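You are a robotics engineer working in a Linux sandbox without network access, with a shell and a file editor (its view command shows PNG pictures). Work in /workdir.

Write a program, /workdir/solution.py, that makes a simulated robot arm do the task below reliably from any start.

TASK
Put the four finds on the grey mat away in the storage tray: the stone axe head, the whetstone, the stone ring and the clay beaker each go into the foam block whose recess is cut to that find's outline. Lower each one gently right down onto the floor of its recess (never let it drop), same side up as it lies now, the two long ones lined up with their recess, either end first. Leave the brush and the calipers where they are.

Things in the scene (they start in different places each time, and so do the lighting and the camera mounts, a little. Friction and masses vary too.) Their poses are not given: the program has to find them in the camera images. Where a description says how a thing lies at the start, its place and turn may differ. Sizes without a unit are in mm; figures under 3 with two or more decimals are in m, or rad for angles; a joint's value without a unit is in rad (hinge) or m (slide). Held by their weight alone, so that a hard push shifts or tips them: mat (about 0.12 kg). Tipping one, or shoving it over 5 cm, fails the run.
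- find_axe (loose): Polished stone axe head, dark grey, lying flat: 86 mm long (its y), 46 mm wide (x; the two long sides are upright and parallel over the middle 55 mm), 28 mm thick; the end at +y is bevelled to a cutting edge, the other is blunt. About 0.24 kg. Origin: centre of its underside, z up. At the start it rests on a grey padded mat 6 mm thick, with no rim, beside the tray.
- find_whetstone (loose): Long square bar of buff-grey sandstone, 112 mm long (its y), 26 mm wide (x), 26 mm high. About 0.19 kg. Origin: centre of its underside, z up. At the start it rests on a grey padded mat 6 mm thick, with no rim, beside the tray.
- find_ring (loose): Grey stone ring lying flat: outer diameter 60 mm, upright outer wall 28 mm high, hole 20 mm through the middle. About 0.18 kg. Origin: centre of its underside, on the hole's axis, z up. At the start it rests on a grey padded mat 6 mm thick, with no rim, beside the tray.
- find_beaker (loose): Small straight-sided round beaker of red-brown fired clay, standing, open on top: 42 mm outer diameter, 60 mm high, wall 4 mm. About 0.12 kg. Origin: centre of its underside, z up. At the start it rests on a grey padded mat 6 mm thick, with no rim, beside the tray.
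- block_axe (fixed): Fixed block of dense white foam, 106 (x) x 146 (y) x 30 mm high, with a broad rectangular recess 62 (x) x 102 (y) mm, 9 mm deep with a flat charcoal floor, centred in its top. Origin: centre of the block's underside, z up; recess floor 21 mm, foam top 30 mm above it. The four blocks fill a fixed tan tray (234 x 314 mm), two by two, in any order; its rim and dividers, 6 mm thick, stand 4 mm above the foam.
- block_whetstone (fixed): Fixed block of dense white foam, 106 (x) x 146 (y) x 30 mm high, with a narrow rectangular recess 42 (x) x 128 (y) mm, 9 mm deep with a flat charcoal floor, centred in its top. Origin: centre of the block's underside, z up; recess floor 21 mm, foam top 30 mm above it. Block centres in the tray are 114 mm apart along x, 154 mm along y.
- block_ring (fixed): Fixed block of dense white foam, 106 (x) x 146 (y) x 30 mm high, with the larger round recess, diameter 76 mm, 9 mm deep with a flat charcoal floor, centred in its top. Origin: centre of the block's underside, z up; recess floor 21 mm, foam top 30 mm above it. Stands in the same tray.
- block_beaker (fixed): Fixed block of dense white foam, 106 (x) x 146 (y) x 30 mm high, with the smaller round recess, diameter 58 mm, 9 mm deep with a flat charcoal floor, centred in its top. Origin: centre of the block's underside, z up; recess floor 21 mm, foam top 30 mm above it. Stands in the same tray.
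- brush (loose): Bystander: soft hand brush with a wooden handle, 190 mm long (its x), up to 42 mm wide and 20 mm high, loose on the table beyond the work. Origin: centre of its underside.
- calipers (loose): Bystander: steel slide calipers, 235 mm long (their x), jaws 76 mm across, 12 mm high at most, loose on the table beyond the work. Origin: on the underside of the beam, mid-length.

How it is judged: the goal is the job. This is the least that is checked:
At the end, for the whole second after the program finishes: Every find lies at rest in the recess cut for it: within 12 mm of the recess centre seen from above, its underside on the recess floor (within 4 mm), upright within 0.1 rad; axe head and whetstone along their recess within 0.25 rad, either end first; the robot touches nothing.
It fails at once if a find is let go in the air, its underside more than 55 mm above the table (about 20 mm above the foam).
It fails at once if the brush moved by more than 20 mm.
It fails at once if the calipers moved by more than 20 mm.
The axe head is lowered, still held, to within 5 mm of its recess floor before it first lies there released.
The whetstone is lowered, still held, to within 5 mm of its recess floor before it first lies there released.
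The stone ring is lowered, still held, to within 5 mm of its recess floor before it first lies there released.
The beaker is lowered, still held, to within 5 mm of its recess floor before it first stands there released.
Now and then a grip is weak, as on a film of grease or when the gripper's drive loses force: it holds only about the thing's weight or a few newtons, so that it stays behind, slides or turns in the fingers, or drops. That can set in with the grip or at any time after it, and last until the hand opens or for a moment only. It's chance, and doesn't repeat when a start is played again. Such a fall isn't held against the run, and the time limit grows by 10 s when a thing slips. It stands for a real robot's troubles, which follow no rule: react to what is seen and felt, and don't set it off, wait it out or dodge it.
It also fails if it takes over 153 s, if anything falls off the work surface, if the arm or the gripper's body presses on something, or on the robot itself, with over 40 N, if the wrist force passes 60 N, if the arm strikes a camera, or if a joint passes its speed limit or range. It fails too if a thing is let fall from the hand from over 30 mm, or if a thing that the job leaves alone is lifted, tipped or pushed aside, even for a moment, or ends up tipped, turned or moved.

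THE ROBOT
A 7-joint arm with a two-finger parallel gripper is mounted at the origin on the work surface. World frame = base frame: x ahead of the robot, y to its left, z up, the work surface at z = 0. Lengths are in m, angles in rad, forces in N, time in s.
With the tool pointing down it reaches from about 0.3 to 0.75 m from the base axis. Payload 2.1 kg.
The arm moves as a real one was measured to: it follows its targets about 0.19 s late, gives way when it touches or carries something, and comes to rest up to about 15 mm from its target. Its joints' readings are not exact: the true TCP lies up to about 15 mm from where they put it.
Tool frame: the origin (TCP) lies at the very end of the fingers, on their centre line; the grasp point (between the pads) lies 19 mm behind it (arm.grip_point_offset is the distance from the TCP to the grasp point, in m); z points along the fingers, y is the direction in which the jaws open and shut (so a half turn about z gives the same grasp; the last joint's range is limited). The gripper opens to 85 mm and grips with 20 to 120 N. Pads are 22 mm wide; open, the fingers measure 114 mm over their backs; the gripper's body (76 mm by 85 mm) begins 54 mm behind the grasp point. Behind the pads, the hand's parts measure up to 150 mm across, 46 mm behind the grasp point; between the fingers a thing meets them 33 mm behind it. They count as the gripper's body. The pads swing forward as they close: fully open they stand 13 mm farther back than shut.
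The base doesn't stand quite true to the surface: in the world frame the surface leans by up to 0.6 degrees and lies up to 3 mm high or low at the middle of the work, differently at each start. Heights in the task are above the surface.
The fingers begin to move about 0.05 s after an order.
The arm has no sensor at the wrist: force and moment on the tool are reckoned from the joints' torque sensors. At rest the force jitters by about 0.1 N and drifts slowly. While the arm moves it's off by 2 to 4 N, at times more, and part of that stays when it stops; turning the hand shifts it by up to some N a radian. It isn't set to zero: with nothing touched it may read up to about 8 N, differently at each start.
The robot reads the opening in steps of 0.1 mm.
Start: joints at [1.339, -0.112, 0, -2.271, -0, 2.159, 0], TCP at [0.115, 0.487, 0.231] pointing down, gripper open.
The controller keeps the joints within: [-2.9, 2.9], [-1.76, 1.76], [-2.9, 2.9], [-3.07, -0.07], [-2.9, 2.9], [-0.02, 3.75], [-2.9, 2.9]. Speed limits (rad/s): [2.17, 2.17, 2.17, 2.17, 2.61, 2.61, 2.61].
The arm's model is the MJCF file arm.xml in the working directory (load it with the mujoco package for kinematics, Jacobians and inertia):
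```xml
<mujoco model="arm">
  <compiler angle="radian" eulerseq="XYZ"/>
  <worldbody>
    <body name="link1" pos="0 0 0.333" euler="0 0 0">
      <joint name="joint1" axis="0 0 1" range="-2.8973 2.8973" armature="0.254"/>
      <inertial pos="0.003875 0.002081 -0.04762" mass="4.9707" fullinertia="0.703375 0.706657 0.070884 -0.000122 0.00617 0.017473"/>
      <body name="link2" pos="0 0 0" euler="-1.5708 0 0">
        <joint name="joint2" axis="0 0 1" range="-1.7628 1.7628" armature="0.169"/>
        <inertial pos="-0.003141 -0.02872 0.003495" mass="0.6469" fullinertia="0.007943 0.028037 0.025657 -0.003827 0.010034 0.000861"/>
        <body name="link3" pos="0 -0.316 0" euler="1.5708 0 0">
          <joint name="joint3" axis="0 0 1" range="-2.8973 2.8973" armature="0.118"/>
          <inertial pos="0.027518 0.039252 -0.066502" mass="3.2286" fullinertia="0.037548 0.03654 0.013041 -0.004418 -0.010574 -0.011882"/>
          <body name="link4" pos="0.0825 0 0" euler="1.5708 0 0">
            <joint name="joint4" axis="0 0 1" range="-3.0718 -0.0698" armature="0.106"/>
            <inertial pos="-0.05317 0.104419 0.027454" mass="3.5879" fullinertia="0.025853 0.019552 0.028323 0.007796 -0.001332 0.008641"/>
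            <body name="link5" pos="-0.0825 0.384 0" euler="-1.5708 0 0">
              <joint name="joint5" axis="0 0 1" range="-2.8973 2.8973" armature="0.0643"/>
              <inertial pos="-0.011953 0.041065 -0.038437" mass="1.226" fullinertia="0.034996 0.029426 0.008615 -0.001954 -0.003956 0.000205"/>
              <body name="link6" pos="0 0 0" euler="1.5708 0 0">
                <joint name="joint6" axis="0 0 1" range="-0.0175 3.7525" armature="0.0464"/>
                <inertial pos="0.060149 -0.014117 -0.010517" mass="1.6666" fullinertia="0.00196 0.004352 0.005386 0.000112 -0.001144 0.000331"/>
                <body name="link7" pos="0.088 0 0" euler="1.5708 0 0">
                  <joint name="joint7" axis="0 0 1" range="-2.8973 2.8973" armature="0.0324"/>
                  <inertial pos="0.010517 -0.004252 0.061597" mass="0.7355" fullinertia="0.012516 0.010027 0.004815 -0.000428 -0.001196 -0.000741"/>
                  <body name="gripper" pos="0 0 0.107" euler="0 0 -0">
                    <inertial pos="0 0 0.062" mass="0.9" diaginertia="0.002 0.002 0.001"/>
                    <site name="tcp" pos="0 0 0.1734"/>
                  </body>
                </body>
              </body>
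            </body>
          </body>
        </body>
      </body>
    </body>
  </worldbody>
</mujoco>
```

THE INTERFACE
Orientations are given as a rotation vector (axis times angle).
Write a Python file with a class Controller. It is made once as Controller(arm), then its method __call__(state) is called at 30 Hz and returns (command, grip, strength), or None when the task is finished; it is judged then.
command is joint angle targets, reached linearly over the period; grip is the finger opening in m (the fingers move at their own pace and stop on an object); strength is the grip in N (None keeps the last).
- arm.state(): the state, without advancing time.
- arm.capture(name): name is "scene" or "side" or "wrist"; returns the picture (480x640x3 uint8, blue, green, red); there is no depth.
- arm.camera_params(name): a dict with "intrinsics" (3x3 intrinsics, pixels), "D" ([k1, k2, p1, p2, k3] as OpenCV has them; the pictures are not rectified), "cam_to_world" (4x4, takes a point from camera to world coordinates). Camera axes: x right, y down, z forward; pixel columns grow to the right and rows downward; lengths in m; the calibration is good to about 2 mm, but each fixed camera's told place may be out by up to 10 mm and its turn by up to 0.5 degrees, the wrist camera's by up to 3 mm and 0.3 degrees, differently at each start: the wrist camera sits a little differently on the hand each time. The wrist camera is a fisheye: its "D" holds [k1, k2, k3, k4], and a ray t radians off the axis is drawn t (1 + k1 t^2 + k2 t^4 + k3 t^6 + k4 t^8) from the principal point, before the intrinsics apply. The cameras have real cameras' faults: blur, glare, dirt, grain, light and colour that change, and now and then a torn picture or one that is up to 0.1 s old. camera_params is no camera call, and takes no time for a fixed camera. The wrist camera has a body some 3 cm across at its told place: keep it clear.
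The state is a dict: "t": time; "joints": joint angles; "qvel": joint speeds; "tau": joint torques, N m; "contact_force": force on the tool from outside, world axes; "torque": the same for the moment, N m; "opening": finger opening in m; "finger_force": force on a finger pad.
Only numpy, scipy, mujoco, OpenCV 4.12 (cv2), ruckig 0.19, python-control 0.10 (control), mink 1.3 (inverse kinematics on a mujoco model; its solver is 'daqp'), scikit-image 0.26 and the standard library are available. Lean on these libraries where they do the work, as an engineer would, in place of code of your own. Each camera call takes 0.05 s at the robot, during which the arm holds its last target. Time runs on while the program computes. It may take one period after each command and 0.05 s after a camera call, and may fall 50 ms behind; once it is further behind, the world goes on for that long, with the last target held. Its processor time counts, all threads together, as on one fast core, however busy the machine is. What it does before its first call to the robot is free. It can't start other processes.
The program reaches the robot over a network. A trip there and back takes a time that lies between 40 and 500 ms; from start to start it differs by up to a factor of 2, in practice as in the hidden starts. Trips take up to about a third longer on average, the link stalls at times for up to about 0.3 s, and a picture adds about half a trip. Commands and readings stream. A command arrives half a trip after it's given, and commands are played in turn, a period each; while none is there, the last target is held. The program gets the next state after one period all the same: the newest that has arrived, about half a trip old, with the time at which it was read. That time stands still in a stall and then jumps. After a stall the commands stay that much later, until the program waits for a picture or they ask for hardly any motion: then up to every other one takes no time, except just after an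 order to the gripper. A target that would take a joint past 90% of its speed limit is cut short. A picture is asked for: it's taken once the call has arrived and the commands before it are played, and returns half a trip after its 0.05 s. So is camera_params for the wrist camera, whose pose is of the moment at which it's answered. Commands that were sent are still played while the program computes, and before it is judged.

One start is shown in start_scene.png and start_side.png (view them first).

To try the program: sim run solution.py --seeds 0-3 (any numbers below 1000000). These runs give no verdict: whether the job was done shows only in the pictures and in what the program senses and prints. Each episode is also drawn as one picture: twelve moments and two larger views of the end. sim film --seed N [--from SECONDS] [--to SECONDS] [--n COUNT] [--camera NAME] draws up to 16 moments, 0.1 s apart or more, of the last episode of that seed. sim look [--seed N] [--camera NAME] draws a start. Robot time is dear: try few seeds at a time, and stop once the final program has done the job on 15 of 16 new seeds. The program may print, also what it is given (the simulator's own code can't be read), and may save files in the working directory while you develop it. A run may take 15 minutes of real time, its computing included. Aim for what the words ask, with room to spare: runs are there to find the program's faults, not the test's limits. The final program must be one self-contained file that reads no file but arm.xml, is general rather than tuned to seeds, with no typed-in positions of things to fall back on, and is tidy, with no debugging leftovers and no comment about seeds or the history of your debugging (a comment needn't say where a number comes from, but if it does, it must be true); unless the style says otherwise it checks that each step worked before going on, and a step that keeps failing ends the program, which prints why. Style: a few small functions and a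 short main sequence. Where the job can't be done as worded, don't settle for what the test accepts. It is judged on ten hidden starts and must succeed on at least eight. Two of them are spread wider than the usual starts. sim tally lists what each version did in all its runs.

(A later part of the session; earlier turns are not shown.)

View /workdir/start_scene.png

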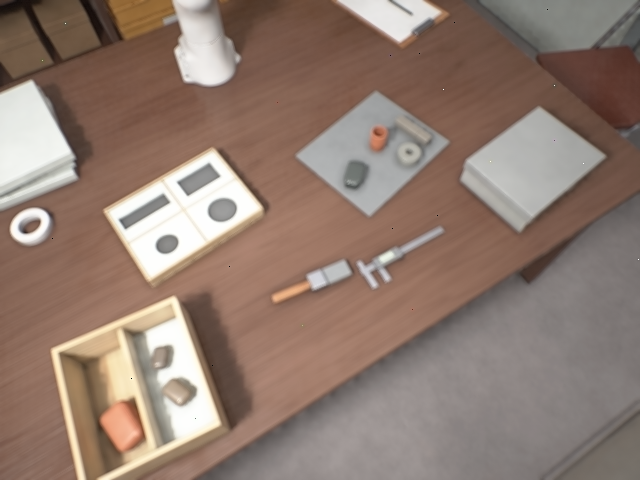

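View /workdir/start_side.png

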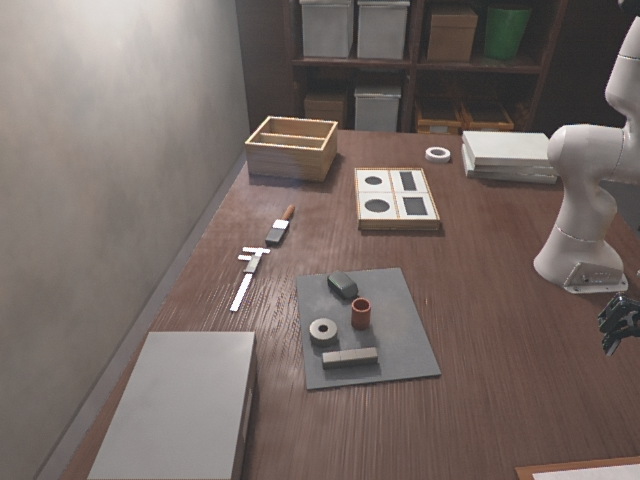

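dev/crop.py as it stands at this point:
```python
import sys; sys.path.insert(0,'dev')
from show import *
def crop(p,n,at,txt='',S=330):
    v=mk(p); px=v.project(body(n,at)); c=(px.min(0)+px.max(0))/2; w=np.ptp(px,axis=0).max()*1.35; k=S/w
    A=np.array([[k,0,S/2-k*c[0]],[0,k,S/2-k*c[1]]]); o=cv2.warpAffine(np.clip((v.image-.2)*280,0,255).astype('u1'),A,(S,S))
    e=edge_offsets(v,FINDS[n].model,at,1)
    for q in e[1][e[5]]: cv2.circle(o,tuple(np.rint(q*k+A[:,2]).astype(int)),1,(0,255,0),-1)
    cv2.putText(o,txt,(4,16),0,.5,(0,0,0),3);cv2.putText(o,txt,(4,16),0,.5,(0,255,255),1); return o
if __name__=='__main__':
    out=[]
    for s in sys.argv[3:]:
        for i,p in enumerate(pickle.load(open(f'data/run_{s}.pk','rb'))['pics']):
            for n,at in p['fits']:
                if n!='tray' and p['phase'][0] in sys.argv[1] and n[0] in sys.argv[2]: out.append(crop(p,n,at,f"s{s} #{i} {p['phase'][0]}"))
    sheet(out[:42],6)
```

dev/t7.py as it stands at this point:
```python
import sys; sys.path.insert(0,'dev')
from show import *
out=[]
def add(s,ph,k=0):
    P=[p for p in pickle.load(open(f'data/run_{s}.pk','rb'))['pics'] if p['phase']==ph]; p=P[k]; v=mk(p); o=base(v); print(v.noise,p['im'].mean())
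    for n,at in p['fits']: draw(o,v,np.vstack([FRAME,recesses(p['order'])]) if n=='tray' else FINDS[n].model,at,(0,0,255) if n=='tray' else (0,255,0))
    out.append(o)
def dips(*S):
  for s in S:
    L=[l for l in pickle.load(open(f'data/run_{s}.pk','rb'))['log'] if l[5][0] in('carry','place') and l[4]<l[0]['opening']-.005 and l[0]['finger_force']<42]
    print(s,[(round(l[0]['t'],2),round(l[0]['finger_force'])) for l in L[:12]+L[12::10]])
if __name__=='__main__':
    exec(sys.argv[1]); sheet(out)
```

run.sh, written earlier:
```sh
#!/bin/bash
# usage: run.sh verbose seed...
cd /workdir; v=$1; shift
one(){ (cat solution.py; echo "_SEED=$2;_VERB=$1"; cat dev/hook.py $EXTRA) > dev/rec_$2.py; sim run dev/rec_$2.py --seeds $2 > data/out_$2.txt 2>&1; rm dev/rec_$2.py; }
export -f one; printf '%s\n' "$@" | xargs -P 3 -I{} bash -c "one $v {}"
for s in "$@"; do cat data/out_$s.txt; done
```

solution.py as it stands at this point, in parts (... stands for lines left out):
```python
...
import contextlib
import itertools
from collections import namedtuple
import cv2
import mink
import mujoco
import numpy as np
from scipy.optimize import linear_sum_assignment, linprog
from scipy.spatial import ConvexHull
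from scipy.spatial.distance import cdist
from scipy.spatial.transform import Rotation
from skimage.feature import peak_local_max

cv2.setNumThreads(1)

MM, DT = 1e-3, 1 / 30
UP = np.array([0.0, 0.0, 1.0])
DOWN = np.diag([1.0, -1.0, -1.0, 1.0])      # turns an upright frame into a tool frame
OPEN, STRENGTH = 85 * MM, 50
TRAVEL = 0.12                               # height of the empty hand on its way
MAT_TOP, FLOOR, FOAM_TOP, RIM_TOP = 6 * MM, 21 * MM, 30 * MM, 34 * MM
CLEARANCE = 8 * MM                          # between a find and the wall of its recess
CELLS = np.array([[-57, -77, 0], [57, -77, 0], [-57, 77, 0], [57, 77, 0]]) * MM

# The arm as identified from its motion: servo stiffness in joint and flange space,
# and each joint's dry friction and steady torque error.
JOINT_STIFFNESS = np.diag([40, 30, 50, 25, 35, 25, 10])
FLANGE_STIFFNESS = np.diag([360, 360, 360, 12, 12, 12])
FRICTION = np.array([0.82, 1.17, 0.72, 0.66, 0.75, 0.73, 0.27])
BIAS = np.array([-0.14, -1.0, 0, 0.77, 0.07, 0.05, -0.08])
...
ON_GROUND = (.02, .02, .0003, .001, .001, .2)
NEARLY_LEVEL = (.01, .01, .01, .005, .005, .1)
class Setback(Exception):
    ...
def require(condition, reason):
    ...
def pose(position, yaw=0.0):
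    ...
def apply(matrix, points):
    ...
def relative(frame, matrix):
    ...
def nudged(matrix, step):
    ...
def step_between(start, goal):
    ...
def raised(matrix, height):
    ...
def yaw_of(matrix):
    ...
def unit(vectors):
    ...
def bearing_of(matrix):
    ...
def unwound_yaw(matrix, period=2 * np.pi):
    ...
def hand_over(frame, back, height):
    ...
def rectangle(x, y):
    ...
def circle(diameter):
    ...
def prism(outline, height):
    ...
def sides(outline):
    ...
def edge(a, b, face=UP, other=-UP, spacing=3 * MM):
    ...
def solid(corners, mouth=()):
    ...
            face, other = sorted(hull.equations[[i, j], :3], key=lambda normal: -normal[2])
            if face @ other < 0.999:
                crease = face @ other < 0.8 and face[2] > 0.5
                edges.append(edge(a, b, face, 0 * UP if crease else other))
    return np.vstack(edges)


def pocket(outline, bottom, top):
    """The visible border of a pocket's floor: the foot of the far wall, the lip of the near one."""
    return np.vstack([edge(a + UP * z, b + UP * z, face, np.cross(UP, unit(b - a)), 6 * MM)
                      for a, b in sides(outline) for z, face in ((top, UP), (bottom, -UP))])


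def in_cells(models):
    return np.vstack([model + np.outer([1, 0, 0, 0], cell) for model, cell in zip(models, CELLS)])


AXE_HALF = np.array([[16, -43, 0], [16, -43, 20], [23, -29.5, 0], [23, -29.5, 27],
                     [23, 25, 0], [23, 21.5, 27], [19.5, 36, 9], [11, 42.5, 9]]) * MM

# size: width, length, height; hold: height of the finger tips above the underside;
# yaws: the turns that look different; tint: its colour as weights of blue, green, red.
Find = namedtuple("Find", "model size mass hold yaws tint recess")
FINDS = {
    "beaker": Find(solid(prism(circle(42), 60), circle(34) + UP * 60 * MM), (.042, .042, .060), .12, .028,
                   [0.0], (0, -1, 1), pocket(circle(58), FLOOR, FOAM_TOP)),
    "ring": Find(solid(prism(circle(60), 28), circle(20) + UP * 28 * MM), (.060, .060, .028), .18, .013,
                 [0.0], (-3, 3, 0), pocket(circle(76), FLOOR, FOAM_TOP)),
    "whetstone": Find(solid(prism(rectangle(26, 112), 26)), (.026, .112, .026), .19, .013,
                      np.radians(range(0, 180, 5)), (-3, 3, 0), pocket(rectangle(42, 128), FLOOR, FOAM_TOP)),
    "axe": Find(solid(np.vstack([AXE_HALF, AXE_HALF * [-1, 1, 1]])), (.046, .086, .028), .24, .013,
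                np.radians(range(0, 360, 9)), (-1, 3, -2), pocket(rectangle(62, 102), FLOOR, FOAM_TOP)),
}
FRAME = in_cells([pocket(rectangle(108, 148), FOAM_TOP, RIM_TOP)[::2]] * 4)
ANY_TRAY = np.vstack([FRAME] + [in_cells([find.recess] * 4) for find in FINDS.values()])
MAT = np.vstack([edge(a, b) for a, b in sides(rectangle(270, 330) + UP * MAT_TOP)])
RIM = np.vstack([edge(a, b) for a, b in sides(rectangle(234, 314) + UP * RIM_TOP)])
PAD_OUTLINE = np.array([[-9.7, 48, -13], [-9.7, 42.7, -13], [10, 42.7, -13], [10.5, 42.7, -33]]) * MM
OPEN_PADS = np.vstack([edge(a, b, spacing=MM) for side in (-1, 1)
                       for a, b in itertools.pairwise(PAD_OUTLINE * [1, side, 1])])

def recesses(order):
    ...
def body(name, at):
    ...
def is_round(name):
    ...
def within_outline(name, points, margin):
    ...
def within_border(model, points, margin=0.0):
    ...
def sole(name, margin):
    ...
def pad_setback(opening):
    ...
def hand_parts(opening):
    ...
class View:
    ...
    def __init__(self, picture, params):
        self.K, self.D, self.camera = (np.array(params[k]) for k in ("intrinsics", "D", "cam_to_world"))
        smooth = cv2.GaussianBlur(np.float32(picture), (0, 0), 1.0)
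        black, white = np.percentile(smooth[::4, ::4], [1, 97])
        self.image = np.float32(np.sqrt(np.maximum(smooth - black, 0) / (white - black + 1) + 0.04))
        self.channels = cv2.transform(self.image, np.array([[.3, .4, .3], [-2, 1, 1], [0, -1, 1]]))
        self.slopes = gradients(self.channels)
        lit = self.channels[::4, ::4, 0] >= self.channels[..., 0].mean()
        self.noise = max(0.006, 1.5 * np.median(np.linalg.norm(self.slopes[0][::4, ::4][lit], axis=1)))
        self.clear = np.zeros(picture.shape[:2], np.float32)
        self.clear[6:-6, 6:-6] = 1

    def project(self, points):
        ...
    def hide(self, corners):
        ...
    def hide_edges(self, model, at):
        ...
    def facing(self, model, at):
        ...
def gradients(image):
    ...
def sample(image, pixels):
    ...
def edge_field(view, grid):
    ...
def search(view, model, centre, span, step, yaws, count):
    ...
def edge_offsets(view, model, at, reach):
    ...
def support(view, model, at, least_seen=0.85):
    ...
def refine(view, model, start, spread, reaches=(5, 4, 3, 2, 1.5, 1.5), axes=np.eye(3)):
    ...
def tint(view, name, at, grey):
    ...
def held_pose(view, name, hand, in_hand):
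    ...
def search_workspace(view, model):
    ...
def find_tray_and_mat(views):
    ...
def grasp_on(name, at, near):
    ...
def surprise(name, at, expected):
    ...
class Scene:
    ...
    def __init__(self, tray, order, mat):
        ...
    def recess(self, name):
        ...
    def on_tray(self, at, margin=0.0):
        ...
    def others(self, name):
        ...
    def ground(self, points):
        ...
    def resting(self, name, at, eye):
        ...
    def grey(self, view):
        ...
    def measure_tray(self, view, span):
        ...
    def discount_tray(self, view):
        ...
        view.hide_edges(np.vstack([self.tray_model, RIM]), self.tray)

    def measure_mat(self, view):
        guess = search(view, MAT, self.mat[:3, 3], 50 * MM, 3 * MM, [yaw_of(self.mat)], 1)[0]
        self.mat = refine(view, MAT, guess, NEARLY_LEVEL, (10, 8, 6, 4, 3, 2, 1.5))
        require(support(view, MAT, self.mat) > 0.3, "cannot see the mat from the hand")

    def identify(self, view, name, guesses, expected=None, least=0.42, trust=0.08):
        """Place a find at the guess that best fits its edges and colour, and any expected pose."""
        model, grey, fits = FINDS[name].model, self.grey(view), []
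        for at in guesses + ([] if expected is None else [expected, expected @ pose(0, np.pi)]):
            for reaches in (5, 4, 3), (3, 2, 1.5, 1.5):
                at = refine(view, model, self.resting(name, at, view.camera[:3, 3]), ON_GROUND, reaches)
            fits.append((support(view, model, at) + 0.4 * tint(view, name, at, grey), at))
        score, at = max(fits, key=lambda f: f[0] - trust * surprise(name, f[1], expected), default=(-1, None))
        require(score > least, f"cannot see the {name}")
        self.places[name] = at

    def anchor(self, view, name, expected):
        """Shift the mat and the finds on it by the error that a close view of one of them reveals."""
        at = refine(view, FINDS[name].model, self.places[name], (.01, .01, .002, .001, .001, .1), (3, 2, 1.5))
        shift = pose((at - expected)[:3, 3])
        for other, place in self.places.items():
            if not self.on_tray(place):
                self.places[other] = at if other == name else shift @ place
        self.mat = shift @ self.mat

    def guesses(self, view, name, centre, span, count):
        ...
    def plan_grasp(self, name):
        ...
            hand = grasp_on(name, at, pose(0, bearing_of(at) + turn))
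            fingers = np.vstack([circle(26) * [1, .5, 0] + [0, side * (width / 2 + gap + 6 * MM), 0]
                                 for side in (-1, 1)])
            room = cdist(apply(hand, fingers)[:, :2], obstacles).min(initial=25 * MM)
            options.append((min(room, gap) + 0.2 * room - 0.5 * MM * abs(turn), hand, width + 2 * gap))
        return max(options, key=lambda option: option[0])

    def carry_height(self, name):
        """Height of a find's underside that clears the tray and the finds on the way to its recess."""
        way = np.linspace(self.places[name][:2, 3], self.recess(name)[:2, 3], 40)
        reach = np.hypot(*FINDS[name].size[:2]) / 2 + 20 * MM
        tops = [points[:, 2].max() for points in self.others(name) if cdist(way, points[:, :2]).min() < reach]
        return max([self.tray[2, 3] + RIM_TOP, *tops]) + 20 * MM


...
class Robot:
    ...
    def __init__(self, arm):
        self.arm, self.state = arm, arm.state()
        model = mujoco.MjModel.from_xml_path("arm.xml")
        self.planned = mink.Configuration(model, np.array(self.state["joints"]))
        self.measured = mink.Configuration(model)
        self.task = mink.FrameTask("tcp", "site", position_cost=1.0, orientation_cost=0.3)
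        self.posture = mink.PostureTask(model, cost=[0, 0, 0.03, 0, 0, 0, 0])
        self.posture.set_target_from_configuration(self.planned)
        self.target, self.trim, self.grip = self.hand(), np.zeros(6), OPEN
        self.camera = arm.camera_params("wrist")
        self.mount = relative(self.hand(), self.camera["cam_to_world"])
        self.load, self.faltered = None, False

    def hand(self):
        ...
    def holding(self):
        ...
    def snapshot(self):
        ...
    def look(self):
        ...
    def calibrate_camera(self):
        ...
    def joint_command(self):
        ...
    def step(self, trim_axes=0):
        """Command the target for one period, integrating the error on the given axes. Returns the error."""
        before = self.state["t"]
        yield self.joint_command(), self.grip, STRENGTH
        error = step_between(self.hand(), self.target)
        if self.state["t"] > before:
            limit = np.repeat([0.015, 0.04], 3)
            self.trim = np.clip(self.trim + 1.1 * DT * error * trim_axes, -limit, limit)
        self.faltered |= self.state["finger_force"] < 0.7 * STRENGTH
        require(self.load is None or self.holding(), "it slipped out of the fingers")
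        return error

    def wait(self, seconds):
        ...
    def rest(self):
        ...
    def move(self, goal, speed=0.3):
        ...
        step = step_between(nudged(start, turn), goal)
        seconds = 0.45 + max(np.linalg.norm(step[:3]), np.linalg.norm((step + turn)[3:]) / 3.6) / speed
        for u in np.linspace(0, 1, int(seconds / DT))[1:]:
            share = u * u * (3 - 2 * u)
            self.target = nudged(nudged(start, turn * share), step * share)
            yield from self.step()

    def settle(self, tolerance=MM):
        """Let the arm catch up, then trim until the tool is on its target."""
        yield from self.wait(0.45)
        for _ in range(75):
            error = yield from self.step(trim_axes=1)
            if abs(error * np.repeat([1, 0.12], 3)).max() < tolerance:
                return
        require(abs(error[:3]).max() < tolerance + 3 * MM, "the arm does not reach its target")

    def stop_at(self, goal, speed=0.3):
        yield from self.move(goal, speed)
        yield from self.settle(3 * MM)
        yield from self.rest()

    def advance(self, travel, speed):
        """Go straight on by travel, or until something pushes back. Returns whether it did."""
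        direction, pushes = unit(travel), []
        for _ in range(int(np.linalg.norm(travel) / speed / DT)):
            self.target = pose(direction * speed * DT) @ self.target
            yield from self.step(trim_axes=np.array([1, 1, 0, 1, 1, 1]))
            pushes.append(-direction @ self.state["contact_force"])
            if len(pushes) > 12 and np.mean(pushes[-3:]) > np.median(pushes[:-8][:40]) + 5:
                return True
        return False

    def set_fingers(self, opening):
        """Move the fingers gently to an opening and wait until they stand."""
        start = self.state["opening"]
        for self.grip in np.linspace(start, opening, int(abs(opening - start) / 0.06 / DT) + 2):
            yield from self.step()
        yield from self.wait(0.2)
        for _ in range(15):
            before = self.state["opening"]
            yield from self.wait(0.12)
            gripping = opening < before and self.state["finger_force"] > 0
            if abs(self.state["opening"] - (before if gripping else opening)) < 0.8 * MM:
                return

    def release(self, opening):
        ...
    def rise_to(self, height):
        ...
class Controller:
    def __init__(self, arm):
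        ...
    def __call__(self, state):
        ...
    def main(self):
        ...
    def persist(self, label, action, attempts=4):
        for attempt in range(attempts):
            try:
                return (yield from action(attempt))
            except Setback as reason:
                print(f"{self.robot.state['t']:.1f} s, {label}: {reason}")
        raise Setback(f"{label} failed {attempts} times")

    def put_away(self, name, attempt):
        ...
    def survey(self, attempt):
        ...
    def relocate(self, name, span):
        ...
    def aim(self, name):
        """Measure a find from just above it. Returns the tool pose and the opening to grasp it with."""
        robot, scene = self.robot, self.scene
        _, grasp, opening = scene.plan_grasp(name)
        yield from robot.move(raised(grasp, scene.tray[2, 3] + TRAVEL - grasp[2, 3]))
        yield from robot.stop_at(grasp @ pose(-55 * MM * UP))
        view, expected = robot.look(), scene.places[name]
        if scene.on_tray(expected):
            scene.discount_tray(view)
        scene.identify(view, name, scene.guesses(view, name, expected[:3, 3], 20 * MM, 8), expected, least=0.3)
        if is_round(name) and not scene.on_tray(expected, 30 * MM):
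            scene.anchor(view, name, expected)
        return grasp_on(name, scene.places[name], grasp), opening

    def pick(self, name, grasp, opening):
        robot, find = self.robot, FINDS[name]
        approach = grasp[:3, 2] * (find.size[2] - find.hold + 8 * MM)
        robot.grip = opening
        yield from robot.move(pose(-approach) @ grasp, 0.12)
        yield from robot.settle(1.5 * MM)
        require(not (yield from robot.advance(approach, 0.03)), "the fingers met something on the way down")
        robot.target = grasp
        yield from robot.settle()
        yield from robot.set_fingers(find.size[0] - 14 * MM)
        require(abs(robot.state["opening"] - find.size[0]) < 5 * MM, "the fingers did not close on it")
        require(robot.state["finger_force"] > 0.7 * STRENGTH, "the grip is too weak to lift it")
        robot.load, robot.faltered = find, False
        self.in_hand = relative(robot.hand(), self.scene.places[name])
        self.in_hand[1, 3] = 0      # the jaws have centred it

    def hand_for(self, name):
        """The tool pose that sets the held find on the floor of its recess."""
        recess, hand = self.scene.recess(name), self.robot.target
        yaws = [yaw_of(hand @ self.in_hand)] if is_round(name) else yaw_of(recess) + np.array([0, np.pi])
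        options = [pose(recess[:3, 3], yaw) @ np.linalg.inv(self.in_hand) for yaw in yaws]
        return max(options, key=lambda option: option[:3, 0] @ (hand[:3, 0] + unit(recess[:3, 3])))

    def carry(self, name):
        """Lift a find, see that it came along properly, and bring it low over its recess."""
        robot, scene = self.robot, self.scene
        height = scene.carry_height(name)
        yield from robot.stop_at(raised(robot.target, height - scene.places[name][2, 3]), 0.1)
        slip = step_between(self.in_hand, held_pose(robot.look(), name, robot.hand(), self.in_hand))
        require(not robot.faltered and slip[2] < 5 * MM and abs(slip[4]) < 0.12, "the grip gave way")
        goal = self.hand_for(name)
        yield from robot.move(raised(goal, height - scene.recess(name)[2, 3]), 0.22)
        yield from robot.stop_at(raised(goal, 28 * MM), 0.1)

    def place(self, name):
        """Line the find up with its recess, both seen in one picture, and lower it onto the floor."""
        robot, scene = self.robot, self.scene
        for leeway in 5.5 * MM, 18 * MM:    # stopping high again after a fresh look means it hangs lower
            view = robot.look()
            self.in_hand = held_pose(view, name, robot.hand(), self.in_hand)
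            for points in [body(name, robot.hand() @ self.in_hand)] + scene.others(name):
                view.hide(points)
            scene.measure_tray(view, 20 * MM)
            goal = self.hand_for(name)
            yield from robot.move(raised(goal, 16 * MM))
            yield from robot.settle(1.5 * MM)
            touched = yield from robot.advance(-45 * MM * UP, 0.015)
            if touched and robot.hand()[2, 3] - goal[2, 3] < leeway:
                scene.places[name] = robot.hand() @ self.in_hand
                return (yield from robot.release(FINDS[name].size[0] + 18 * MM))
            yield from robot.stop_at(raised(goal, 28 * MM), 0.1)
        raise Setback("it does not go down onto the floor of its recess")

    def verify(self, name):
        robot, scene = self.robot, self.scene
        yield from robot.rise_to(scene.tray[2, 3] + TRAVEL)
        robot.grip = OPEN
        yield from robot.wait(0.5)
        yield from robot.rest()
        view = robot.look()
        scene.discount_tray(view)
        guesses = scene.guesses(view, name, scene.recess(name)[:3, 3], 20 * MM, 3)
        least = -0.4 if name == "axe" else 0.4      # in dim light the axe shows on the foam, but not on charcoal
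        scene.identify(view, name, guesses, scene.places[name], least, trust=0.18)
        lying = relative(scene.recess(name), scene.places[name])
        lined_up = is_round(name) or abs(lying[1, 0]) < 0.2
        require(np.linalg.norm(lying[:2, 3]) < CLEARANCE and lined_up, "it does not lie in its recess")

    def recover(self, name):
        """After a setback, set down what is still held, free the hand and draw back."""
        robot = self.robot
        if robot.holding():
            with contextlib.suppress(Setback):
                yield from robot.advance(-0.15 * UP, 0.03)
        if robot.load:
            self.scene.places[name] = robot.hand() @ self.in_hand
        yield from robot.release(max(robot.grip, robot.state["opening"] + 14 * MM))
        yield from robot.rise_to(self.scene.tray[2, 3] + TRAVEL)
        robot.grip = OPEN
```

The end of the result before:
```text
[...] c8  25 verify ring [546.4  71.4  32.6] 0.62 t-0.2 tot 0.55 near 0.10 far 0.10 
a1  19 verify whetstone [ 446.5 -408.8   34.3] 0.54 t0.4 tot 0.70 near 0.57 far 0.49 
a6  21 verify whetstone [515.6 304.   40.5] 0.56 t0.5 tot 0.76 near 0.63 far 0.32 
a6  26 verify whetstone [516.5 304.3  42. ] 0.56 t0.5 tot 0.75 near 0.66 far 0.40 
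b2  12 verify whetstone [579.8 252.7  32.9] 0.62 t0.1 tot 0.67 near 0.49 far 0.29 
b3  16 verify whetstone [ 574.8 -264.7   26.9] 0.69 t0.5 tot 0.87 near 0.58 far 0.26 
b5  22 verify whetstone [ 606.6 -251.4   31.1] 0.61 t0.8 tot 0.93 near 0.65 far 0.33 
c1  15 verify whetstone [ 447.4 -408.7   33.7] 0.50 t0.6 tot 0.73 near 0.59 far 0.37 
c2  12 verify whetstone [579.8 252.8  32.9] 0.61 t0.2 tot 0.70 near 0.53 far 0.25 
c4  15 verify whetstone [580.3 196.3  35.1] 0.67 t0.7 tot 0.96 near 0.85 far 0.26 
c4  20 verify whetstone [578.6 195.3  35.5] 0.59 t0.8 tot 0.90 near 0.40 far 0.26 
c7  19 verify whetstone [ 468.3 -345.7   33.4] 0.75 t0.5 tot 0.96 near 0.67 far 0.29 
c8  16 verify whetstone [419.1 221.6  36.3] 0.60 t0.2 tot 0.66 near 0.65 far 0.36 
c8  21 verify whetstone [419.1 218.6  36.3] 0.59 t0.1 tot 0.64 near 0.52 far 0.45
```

```bash
cd /workdir; python - <<'E'
s=open('solution.py').read()
def rep(a,b):
    global s
    assert a in s,a; s=s.replace(a,b)
rep('''        least = -0.4 if name == "axe" else 0.4      # in dim light the axe shows on the foam, but not on charcoal
''','''        least = -0.4 if view.dim and name != "beaker" else 0.3      # a dim stone shows only on the foam
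''')
rep("        self.image = np.float32","        self.dim = white < 70\n        self.image = np.float32")
open('solution.py','w').write(s)
E
cat > dev/drop.py <<'E'
_D=Controller
_PLAN={9:{'ring':.06,'axe':.10,'whetstone':.13},10:{'beaker':.16,'whetstone':.04,'axe':.025},12:{'whetstone':.09,'ring':.11,'axe':.15},13:{'beaker':.05,'ring':.02}}.get(_SEED)
class Controller(_D):
    n=0
    def __call__(s,st):
        r=super().__call__(st); ph,name=_R['phase']
        if r and ph=='carry' and name in _PLAN and np.linalg.norm((s.robot.target-s.scene.recess(name))[:2,3])<_PLAN[name]-.015:
            del _PLAN[name]; s.n=5; s.w=FINDS[name].size[0]+.004; print('  DROP',name,round(st['t'],1))
        if r and s.n: s.n-=1; return r[0],s.w,r[2]
        return r
E
time EXTRA=dev/drop.py dev/run.sh 0 9 10 12; python dev/crop.py relocate brwa 9 10 12
```

```text
seed 9: ran (139.02 s, 8.3 s of it while the program computed)
  peaks (forces smoothed over 0.04 s; joint_speed as a share of its limit): {'wrist_N': 8.03, 'joint_speed': 0.54}
  printed:
        touch beaker True [-0.1  0.1  2.4  1.9  0. ] inhand [-0.1 -0.1 26. ]
        IN RECESS beaker [  0.7   0.2  -0.    0.2   0.4 -11.7] sup 0.61
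      DROP whetstone 42.4
    44.4 s, whetstone: it slipped out of the fingers
        id whetstone [581.3  22.7  29.3  10.6 489.4  31.9] sup 0.48 tint 0.30
        touch whetstone True [-0.1  0.2  0.   1.2 -0.8] inhand [-2.1  0.5 12.6]
        IN RECESS whetstone [ 2.2 -0.8 -0.  -0.  -0.   0.4] sup 0.61
      DROP axe 78.6
    80.6 s, axe: it slipped out of the fingers
        id axe [ 497.8 -158.6   47.2  -13.8   80.8    4.5] sup 0.43 tint 0.55
        touch axe True [ 0.9 -0.9  7.6  0.6 -3.8] inhand [-1.9  0.1 12.3]
        touch axe True [ 1.1 -0.7  3.8 -3.9 -2.2] inhand [-1.6  0.4 12.9]
        IN RECESS axe [ 1.2 -2.   0.  -0.1  0.   0.1] sup 0.39
      DROP ring 116.2
    118.4 s, ring: it slipped out of the fingers
        id ring [496.  -62.4  45.7  -5.6  12.8   0.4] sup 0.58 tint -0.17
        touch ring True [ 1.1 -0.4 -2.8 -2.8  1.3] inhand [-1.1  0.   9.4]
        IN RECESS ring [ 0.3 -0.1 -0.  -0.   0.  -4.8] sup 0.59
    All four finds are in their recesses.
    mount [-0.8 -0.3  0.9]
seed 9 drawn, picture: /workdir/pics/film_42_9.png
1 run
seed 10: stopped at 153.01 s: out of time (153.01 s, 8.89 s of it while the program computed)
  peaks (forces smoothed over 0.04 s; joint_speed as a share of its limit): {'wrist_N': 7.69, 'joint_speed': 0.53}
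  printed:
      DROP beaker 18.7
    20.7 s, beaker: it slipped out of the fingers
        id beaker [550.7  24.8   5.6 -10.9   9.8   1.8] sup 0.13 tint 0.86
    32.6 s, beaker: the fingers did not close on it
        id beaker [482.9  -6.4   4.6 -10.7  10.   -7.1] sup 0.12 tint 0.81
    46.7 s, beaker: the fingers did not close on it
        id beaker [432.   25.2   3.8 -10.9   9.8   0.7] sup 0.23 tint 0.57
        touch beaker True [-1.3 -0.5  0.5  3.2  0.9] inhand [ 0.4 -1.2 27.7]
        IN RECESS beaker [  -1.1    0.5   -0.    -0.    -0.1 -169. ] sup 0.17
      DROP whetstone 79.3
    81.0 s, whetstone: it slipped out of the fingers
        id whetstone [503.8 295.1  46.1   2.5  82.3 176.7] sup 0.54 tint 0.62
        touch whetstone True [-0.7 -0.4  1.  -4.9 -7.8] inhand [-2.7  0.1 13.8]
        IN RECESS whetstone [-1.8  2.  -0.   0.2 -0.1 -0.3] sup 0.62
      DROP axe 113.5
    115.6 s, axe: it slipped out of the fingers
        id axe [588.2 133.8  37.3  -8.1 -11.3  -5.8] sup 0.41 tint 0.57
        touch axe True [-0.5 -0.1  2.  -7.5 -9.7] inhand [-0.2  0.1  8.7]
        IN RECESS axe [  0.4  -0.9   0.    0.    0.  179.3] sup 0.45
seed 10 drawn, picture: /workdir/pics/film_41_10.png
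1 run
seed 12: ran (67.05 s, 4.64 s of it while the program computed)
  peaks (forces smoothed over 0.04 s; joint_speed as a share of its limit): {'wrist_N': 7.83, 'joint_speed': 0.61}
  printed:
        touch beaker True [-0.1 -0.4  1.6 -2.6  7.5] inhand [-0.4  0.7 27.6]
        IN RECESS beaker [  -0.7   -0.7    0.     2.6    1.6 -129.9] sup 0.59
      DROP ring 40.5
    42.2 s, ring: it slipped out of the fingers
    45.3 s, ring: cannot see the ring
        id ring [ 625.8 -301.    46.1  579.2  -31.9   14.1] sup 0.19 tint 0.69
    55.8 s, ring: the arm does not reach its target
        id ring [ 770.7 -295.3   12.   -14.     5.1   -3.9] sup 0.27 tint 0.78
    65.7 s, ring: the arm does not reach its target
    Stopped: ring failed 4 times
    mount [-0.1 -1.6  1.1]
seed 12 drawn, picture: /workdir/pics/film_40_12.png
1 run

real	5m16.426s
user	0m0.180s
sys	0m0.064s
```

```bash
cd /workdir; for s in 9 10 12; do cp data/run_$s.pk data/old/d$s.pk; done; python dev/t7.py "R='relocate';add(10,(R,'beaker'));add(10,(R,'beaker'),1);add(10,('verify','beaker'));add(12,(R,'ring'));add(12,(R,'ring'),1);add(12,(R,'ring'),2);add(9,(R,'whetstone'));add(9,(R,'axe'));add(9,('aim','axe'),1)"; sim film --seed 12 --from 40.2 --to 43 --n 12 --camera side;  sim film --seed 10 --from 18.5 --to 30 --n 16 --camera side
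```

View /workdir/pics/m.png

```text
0.006 101.85005316840278
0.006 150.93835177951388
0.006 100.839013671875
0.007877853 8.605952690972222
0.00783301 8.849927300347222
0.006 11.000414496527778
0.006 90.74270616319444
0.006 90.214013671875
0.006 98.31569986979167
picture: /workdir/pics/part_0_12.png
picture: /workdir/pics/part_1_10.png
```

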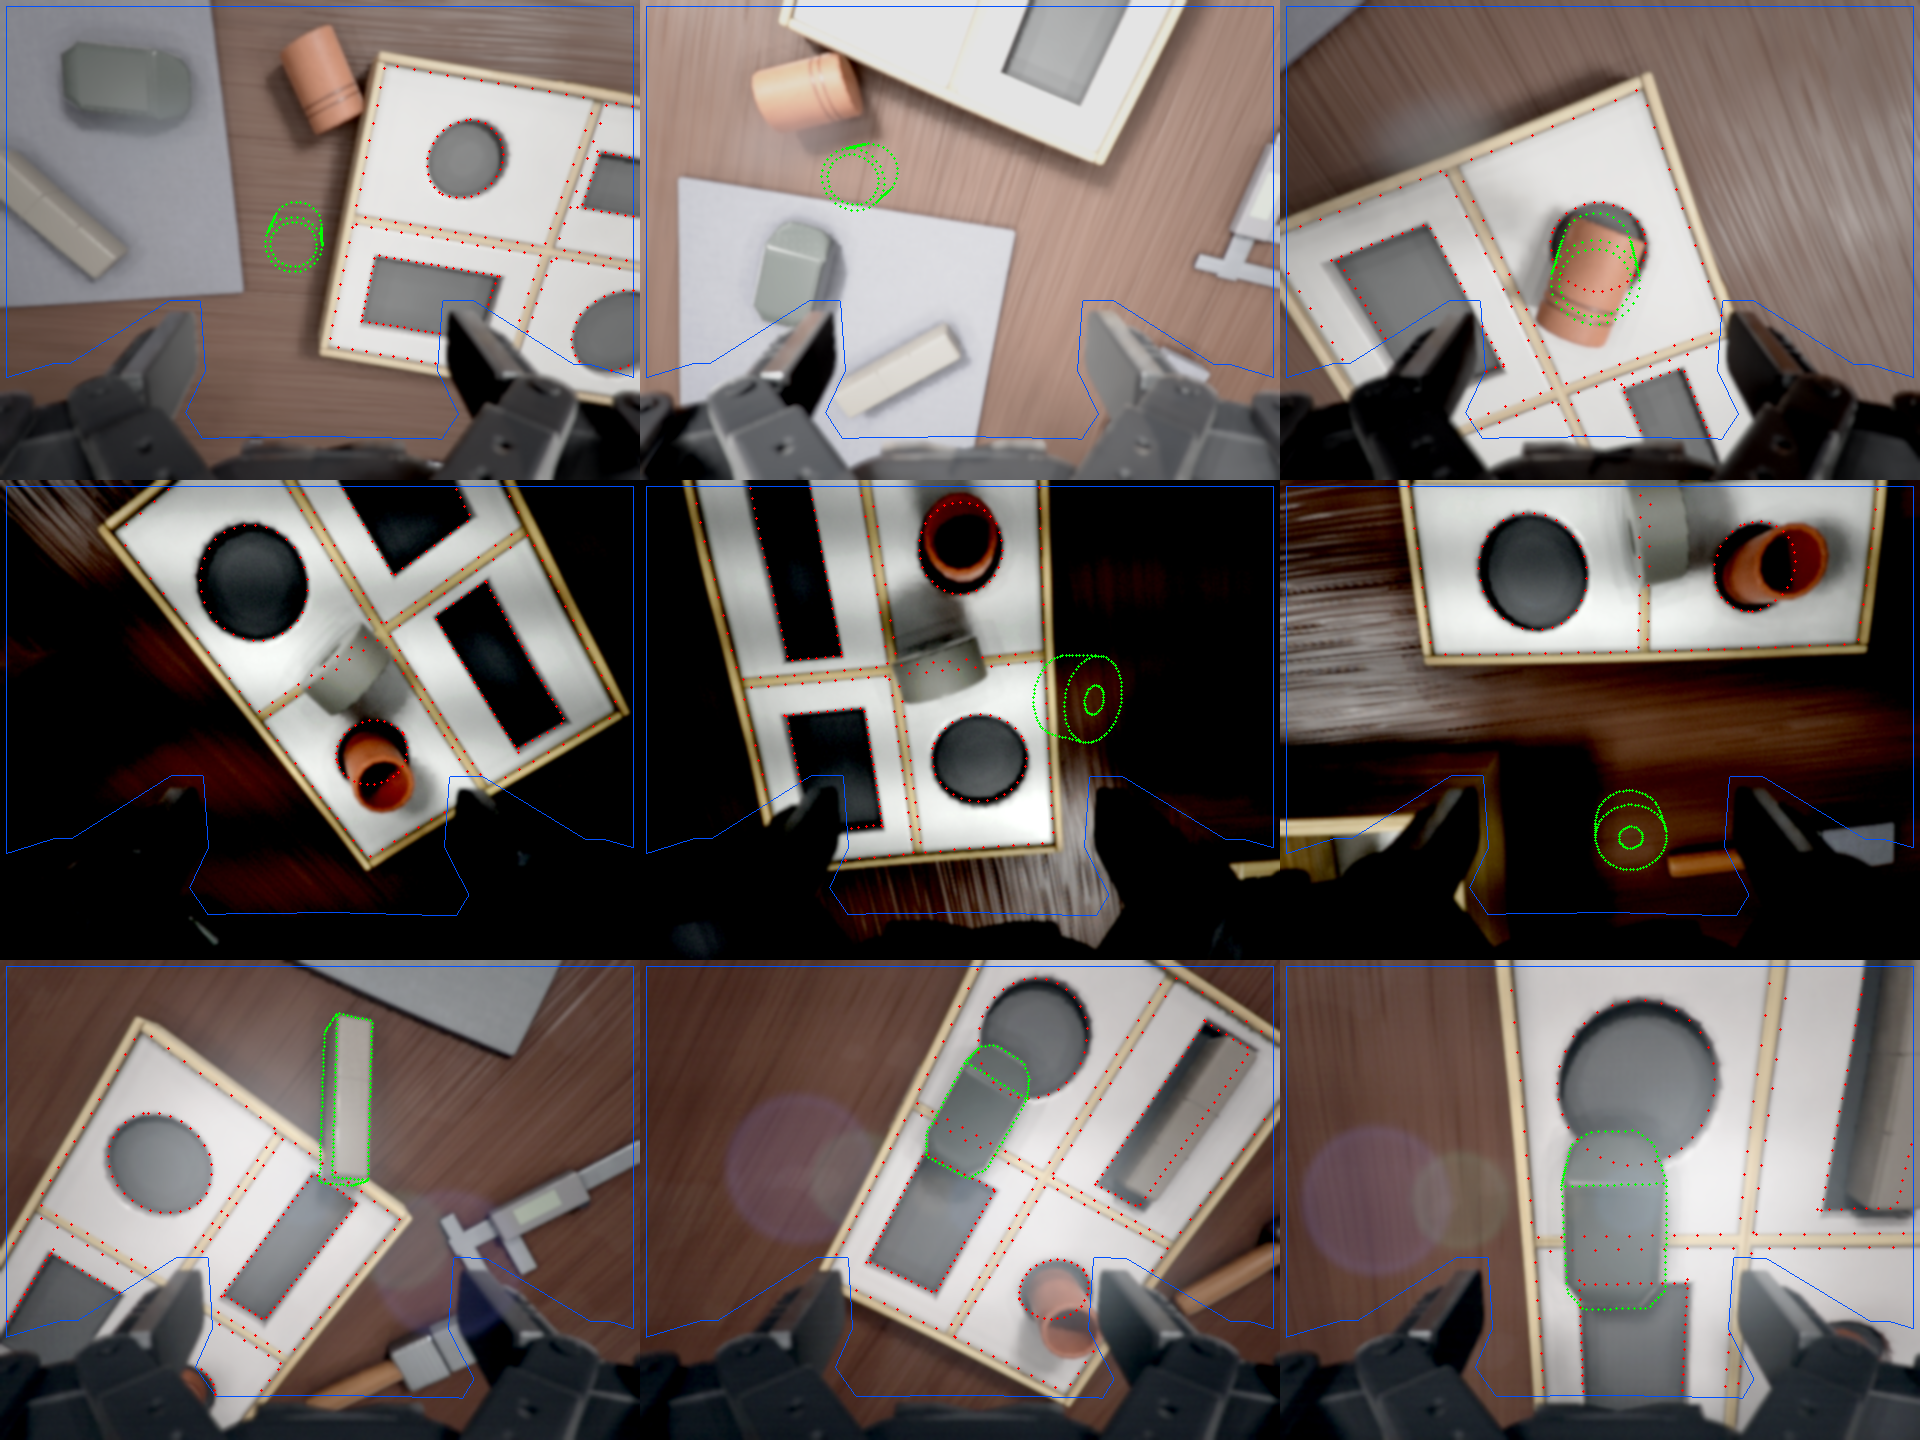

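```bash
cd /workdir; python - <<'E'
s=open('solution.py').read()
def rep(a,b):
    global s
    assert a in s,a; s=s.replace(a,b)
def cut(a,b,new):
    global s
    i=s.index(a); j=s.index(b,i) if b else len(s); s=s[:i]+new+s[j:]
cut('# size: width','FRAME = ','''# size: width, length, height; hold: height of the finger tips above the underside;
# yaws: the turns that look different; tint: its colour as weights of blue, green and red;
# proof: the share of its edges that a picture must confirm.
Find = namedtuple("Find", "model recess size mass hold yaws tint proof")
FINDS = {
    "beaker": Find(solid(prism(circle(42), 60), circle(34) + UP * 60 * MM), pocket(circle(58)),
                   (.042, .042, .060), 0.12, 28 * MM, [0.0], (0, -1, 1), 0.3),
    "ring": Find(solid(prism(circle(60), 28), circle(20) + UP * 28 * MM), pocket(circle(76)),
                 (.060, .060, .028), 0.18, 13 * MM, [0.0], (-3, 3, 0), 0.36),
    "whetstone": Find(solid(prism(rectangle(26, 112), 26)), pocket(rectangle(42, 128)),
                      (.026, .112, .026), 0.19, 13 * MM, np.radians(range(0, 180, 5)), (-3, 3, 0), 0.28),
    "axe": Find(solid(np.vstack([AXE_HALF, AXE_HALF * [-1, 1, 1]])), pocket(rectangle(62, 102)),
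                (.046, .086, .028), 0.24, 13 * MM, np.radians(range(0, 360, 9)), (-1, 3, -2), 0.22),
}
''')
rep("def pocket(outline, bottom, top):","def pocket(outline, bottom=FLOOR, top=FOAM_TOP):")
cut('    def identify','    def anchor','''    def identify(self, view, name, guesses, expected=None, trust=0.08, faint=False):
        """Place a find at the guess that best fits its edges and colour, and any expected pose."""
        find, grey, fits = FINDS[name], self.grey(view), []
        for at in guesses + ([] if expected is None else [expected, expected @ pose(0, np.pi)]):
            for reaches in (5, 4, 3), (3, 2, 1.5, 1.5):
                at = refine(view, find.model, self.resting(name, at, view.camera[:3, 3]), ON_GROUND, reaches)
            share = support(view, find.model, at)
            if faint or share > find.proof:
                fits.append((share + 0.4 * tint(view, name, at, grey) - trust * surprise(name, at, expected), at))
        require(fits, f"cannot see the {name} lying right side up")
        self.places[name] = max(fits, key=lambda fit: fit[0])[1]

''')
rep("expected, least=0.3)","expected)")
cut("        least = -0.4","        lying = relative",'''        faint = view.dim and name != "beaker"       # in dim light a stone shows on foam, hardly on charcoal
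        scene.identify(view, name, guesses, scene.places[name], 0.18, faint)
''')
cut('    def carry_height','\n\n# ------','''    def plan_route(self, name):
        """A low, short way from a find to its recess: (a point on it, height of the find's underside)."""
        start, end, others = self.places[name][:2, 3], self.recess(name)[:2, 3], self.others(name)
        reach = np.hypot(*FINDS[name].size[:2]) / 2 + 20 * MM
        grid, routes = np.mgrid[-1:2, -1:2, :1].reshape(3, -1).T * CELLS[3], []
        for via in [end, *apply(self.tray, grid)[:, :2], *apply(self.mat, 1.5 * grid)[:, :2]]:
            way = np.vstack([np.linspace(start, via, 30), np.linspace(via, end, 30)])
            tops = [points[:, 2].max() for points in others if cdist(way, points[:, :2]).min() < reach]
            height = max([self.tray[2, 3] + RIM_TOP, *tops]) + 20 * MM
            length = np.linalg.norm(via - start) + np.linalg.norm(end - via) + 0.05 * (via is not end)
            routes.append((height + 0.1 * length, via, height))
        return min(routes, key=lambda route: route[0])[1:]
''')
cut('    def carry(self','    def place','''    def carry(self, name):
        """Lift a find, see that it came along properly, and bring it low over its recess."""
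        robot, scene = self.robot, self.scene
        via, height = scene.plan_route(name)
        robot.least_grip = FIRM
        yield from robot.stop_at(raised(robot.target, height - scene.places[name][2, 3]), 0.1)
        robot.least_grip = 0
        slip = step_between(self.in_hand, held_pose(robot.look(), name, robot.hand(), self.in_hand))
        require(slip[2] < 5 * MM and abs(slip[4]) < 0.12, "it slid in the fingers")
        goal, recess = self.hand_for(name), scene.recess(name)
        above = raised(goal, height - recess[2, 3])
        if np.linalg.norm(via - recess[:2, 3]) > 10 * MM:
            yield from robot.move(pose([*(via - recess[:2, 3]), 0]) @ above, 0.22)
        yield from robot.move(above, 0.22)
        yield from robot.stop_at(raised(goal, 28 * MM), 0.1)

''')
rep("OPEN, STRENGTH = 85 * MM, 50\n","OPEN, STRENGTH, FIRM = 85 * MM, 50, 35      # a pad force under FIRM is a weak grip\n")
rep("self.load, self.faltered = None, False","self.load, self.least_grip = None, 0")
rep('        self.faltered |= self.state["finger_force"] < 0.7 * STRENGTH\n','        require(abs(self.state["finger_force"]) >= self.least_grip, "the grip gave way")\n')
rep("robot.load, robot.faltered = find, False","robot.load = find"); rep("> 0.7 * STRENGTH,","> FIRM,")
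rep('''        if robot.holding():
            with contextlib.suppress(Setback):
''','''        robot.least_grip = 0
        if robot.holding():
            with contextlib.suppress(Setback):
                robot.target = robot.hand()
                yield from robot.wait(0.5)
                yield from robot.rest()
''')
cut('    def advance','    def set_fingers','''    def advance(self, travel, speed):
        """Go straight on by travel, or until something pushes back and stops the tool. Returns whether it did."""
        direction, readings = unit(travel), {}
        for _ in range(int(np.linalg.norm(travel) / speed / DT)):
            self.target = pose(direction * speed * DT) @ self.target
            yield from self.step(trim_axes=np.array([1, 1, 0, 1, 1, 1]))
            readings[self.state["t"]] = -direction @ self.state["contact_force"], direction @ self.hand()[:3, 3]
            if len(readings) > 12:
                pushes, progress = np.transpose(list(readings.values()))
                stopped = progress[-1] - progress[-5] < 2 * speed * DT
                if np.mean(pushes[-3:]) - np.median(pushes[:-8][:40]) > (5 if stopped else 10):
                    return True
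        return False

''')
rep('''        yield from robot.settle(1.5 * MM)
        require(not''','''        yield from robot.settle(2 * MM)
        require(not''')
rep("def settle(self, tolerance=MM)","def settle(self, tolerance=1.5 * MM)"); rep("robot.settle(1.5 * MM)","robot.settle()")
rep('''                print(f"{self.robot.state['t']:.1f} s, {label}: {reason}")
        raise Setback(f"{label} failed {attempts} times")''','''                print(f"{self.robot.state['t']:.1f} s, {label}: {reason}")
                require(attempt + 1 < attempts, f"{label} failed {attempts} times, last because: {reason}")''')
open('solution.py','w').write(s)
s=open('dev/ev.py').read(); rep("exp,-1)","exp)"); open('dev/ev.py','w').write(s)
E
OMP_NUM_THREADS=1 python dev/ev.py a data/old/d10.pk data/old/d12.pk | grep -E -A1 "cannot"; time dev/run.sh 0 10 11 12 14 15 17
```

```text
cannot see the beaker lying right side up
  7 relocate beaker [532.4 -71.8  12.3] 0.00 t0.0 tot 0.00 near 0.00 far 0.00
cannot see the beaker lying right side up
  8 aim beaker [532.4 -71.8  12.3] 0.00 t0.0 tot 0.00 near 0.00 far 0.00
cannot see the beaker lying right side up
  9 relocate beaker [532.5 -73.4  12.4] 0.00 t0.0 tot 0.00 near 0.00 far 0.00
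cannot see the beaker lying right side up
  10 aim beaker [532.5 -73.4  12.4] 0.00 t0.0 tot 0.00 near 0.00 far 0.00
cannot see the beaker lying right side up
  11 relocate beaker [533.3 -72.   12.4] 0.00 t0.0 tot 0.00 near 0.00 far 0.00
cannot see the beaker lying right side up
  12 aim beaker [533.3 -72.   12.4] 0.00 t0.0 tot 0.00 near 0.00 far 0.00
--
cannot see the beaker lying right side up
  15 verify beaker [481.2 154.2  34.4] 0.00 t0.0 tot 0.00 near 0.00 far 0.00 tray 0.65 [482.76 153.7   35.05]
--
cannot see the whetstone lying right side up
  18 relocate whetstone [ 545.9 -162.4   13.5] 0.00 t0.0 tot 0.00 near 0.00 far 0.00
cannot see the whetstone lying right side up
  19 aim whetstone [ 545.9 -162.4   13.5] 0.00 t0.0 tot 0.00 near 0.00 far 0.00
--
cannot see the axe lying right side up
  26 aim axe [571.5 -28.8  12.5] 0.00 t0.0 tot 0.00 near 0.00 far 0.00
--
cannot see the ring lying right side up
  11 relocate ring [563.7 224.1  12.5] 0.00 t0.0 tot 0.00 near 0.00 far 0.00
cannot see the ring lying right side up
  12 relocate ring [563.7 224.1  12.5] 0.00 t0.0 tot 0.00 near 0.00 far 0.00
cannot see the ring lying right side up
  13 relocate ring [563.7 224.1  12.5] 0.00 t0.0 tot 0.00 near 0.00 far 0.00
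seed 10: ran (95.62 s, 5.91 s of it while the program computed)
  peaks (forces smoothed over 0.04 s; joint_speed as a share of its limit): {'wrist_N': 7.35, 'joint_speed': 0.67}
  printed:
        touch beaker True [-0.2 -0.1 -2.6 -3.4 -2.9] inhand [-0.3  0.1 27.1]
        IN RECESS beaker [  -0.3    0.6   -0.1    0.2   -0.3 -162.2] sup 0.68
        touch whetstone True [-1.1 -0.7 -0.9 -5.  -2.8] inhand [-0.6  0.2 12.9]
        IN RECESS whetstone [-1.9  1.2 -0.  -0.   0.  -0.1] sup 0.59
        touch axe True [-1.  -0.3 -0.4  2.5  2.1] inhand [-2.7  0.1 11.4]
        IN RECESS axe [ -1.1   1.3   0.   -0.   -0.  179.7] sup 0.35
        touch ring True [-1.3 -0.7  1.9  0.1  3.5] inhand [-2.2  0.5  9.5]
        IN RECESS ring [-1.9 -0.7  0.   0.1  0.2 11.1] sup 0.62
    All four finds are in their recesses.
    mount [-2.5 -3.4 -0.8]
seed 10 drawn, picture: /workdir/pics/film_44_10.png
1 run
seed 11: ran (93.71 s, 7.77 s of it while the program computed)
  peaks (forces smoothed over 0.04 s; joint_speed as a share of its limit): {'wrist_N': 9.45, 'joint_speed': 0.56}
  printed:
        touch beaker True [-1.8 -0.2 -6.3 -1.6  3.1] inhand [-0.2 -0.2 27.7]
        IN RECESS beaker [   0.2    0.9   -0.    -0.2    3.  -157.9] sup 0.67
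    37.8 s, whetstone: the grip is too weak to lift it
        id whetstone [ 544.3 -220.7    8.2  -11.3   11.4  177. ] sup 0.52 tint 0.82
        touch whetstone True [  0.4   0.4   9.  -13.3  -4.5] inhand [ 0.  -0.  12.9]
        touch whetstone True [ -1.2   0.5  10.1 -14.3  -4. ] inhand [-2.5  0.4 12.5]
        IN RECESS whetstone [ -0.9  12.7   4.5  -0.7 -83.2  -0.5] sup 0.56
    63.5 s, whetstone: it does not lie in its recess
        id whetstone [ 582.8  185.    33.1  -16.4 -116.3  171.7] sup 0.30 tint 0.42
    77.0 s, whetstone: the grip is too weak to lift it
        id whetstone [761.1 189.7   0.  -11.   11.5   1.5] sup 0.34 tint 0.76
    92.2 s, whetstone: the fingers did not close on it
    Stopped: whetstone failed 4 times, last because: the fingers did not close on it
    mount [-2.6 -1.   0.2]
seed 11 drawn, picture: /workdir/pics/film_43_11.png
1 run
seed 12: ran (125.57 s, 7.65 s of it while the program computed)
  peaks (forces smoothed over 0.04 s; joint_speed as a share of its limit): {'wrist_N': 19.43, 'joint_speed': 0.61}
  printed:
        touch beaker True [-0.1 -0.4  1.3 -3.9  7.1] inhand [-0.4  0.7 27.6]
        IN RECESS beaker [  -0.7   -0.6    0.     1.9    1.5 -153.4] sup 0.61
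        touch ring True [-1.1  0.2  3.  -4.   7.9] inhand [-1.   0.6  9.8]
        IN RECESS ring [  -1.3    1.     0.    -0.    -0.1 -172.7] sup 0.65
        touch whetstone True [-1.  -0.2  0.6  2.5 -0. ] inhand [-0.1  0.3 14.2]
        IN RECESS whetstone [-2.3  2.7  0.  -0.  -0.  -0.7] sup 0.74
    81.4 s, axe: the grip gave way
    84.5 s, axe: cannot see the axe lying right side up
        id axe [477.2 259.4  11.6 -13.8   5.9 -55.9] sup 0.50 tint 0.57
        touch axe True [-1.1  0.5 -0.7  3.4 -3.1] inhand [-3.7 -0.4 10.4]
        IN RECESS axe [  11.6   16.9    5.8 -149.2    8.4  -93.2] sup 0.14
    108.2 s, axe: it does not lie in its recess
        id axe [ 442.  -341.8   35.4   -4.6    7.5  175. ] sup 0.27 tint 0.72
    124.2 s, axe: the fingers did not close on it
    Stopped: axe failed 4 times, last because: the fingers did not close on it
    mount [-0.5 -1.4  0.5]
seed 12 drawn, picture: /workdir/pics/film_45_12.png
1 run
seed 14: ran (118.17 s, 6.41 s of it while the program computed)
  peaks (forces smoothed over 0.04 s; joint_speed as a share of its limit): {'wrist_N': 8.09, 'joint_speed': 0.65}
  printed:
        touch beaker True [ 0.1 -0.1 -1.5  0.4 -5.9] inhand [-0.2  0.2 27. ]
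        IN RECESS beaker [-0.9 -1.3 -0.1 -0.   0.2 -9.2] sup 0.56
        touch whetstone True [ 0.6 -0.1 -1.7 -0.9  0.3] inhand [ 2.  -0.3 13.8]
        IN RECESS whetstone [ 3.8 -0.2  0.  -0.  -0.   0.7] sup 0.69
    62.0 s, axe: the grip is too weak to lift it
        id axe [447.3  99.7   8.9 -14.3   3.3 -55.4] sup 0.37 tint 0.58
        touch axe True [ 1.1 -0.4  1.   0.4 -7.1] inhand [-1.7 -0.2 11.6]
        IN RECESS axe [   0.    -1.1    0.    -0.1   -0.  -178.4] sup 0.45
    94.8 s, ring: the grip is too weak to lift it
        id ring [528.9 288.4   8.9 -14.2   3.8   0.5] sup 0.76 tint 0.71
        touch ring True [ 1.6 -0.6 -1.5 -5.3  1.3] inhand [-1.9 -0.1  7.4]
        IN RECESS ring [  1.2  -2.1  -0.    0.    0.  178.5] sup 0.71
    All four finds are in their recesses.
    mount [-2.  -1.   0.8]
seed 14 drawn, picture: /workdir/pics/film_46_14.png
1 run
seed 15: ran (94.28 s, 5.36 s of it while the program computed)
  peaks (forces smoothed over 0.04 s; joint_speed as a share of its limit): {'wrist_N': 7.06, 'joint_speed': 0.36}
  printed:
        touch beaker True [-0.2  0.1 -1.6 -3.4 -0.2] inhand [-0.8  0.1 26.3]
        IN RECESS beaker [  -0.3    1.9   -0.     0.    -0.3 -178.6] sup 0.65
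        touch whetstone True [-0.6  0.2  3.7 -8.2 -1.7] inhand [-0.9 -0.3 14.2]
        IN RECESS whetstone [-1.5  1.1  0.1  0.  -0.  -1. ] sup 0.55
        touch axe True [ -0.9  -0.8   0.9 -16.5  -3.8] inhand [-0.7 -0.1 10.5]
        IN RECESS axe [ -2.3  -0.7   0.    0.1  -0.3 179.6] sup 0.45
        touch ring True [ -1.   -0.8   0.1 -21.6  -8.6] inhand [-2.   0.   8.4]
        IN RECESS ring [  -2.    -0.4    0.    -0.1    0.2 -170. ] sup 0.72
    All four finds are in their recesses.
    mount [ 0.2 -4.6  2.9]
seed 15 drawn, picture: /workdir/pics/film_47_15.png
1 run
seed 17: ran (94.3 s, 5.72 s of it while the program computed)
  peaks (forces smoothed over 0.04 s; joint_speed as a share of its limit): {'wrist_N': 7.24, 'joint_speed': 0.62}
  printed:
        touch beaker True [ 0.6  0.3 -0.   3.   4.7] inhand [-0.4 -0.1 26.6]
        IN RECESS beaker [ 0.8  0.5 -0.  -0.4  0.3 11.8] sup 0.63
        touch whetstone True [ 1.4  1.1 -0.1  4.   4.2] inhand [ 0.3 -3.  13.7]
        IN RECESS whetstone [ 5.3 -0.5 -0.1  0.   0.   2.6] sup 0.35
        touch axe True [2.9 0.6 0.6 3.7 9.8] inhand [-0.   0.2 11.6]
        IN RECESS axe [ 2.8  0.9 -0.1  0.1 -0.1 -0.8] sup 0.51
        touch ring True [ 1.4  0.1 -1.9 15.9  8.4] inhand [-1.4  0.   8.8]
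        IN RECESS ring [ 3.  -0.3  0.  -0.  -0.1  1.6] sup 0.70
    All four finds are in their recesses.
    mount [ 1.2 -2.2  2.5]
seed 17 drawn, picture: /workdir/pics/film_48_17.png
1 run

real	6m31.913s
user	0m0.338s
sys	0m0.143s
```

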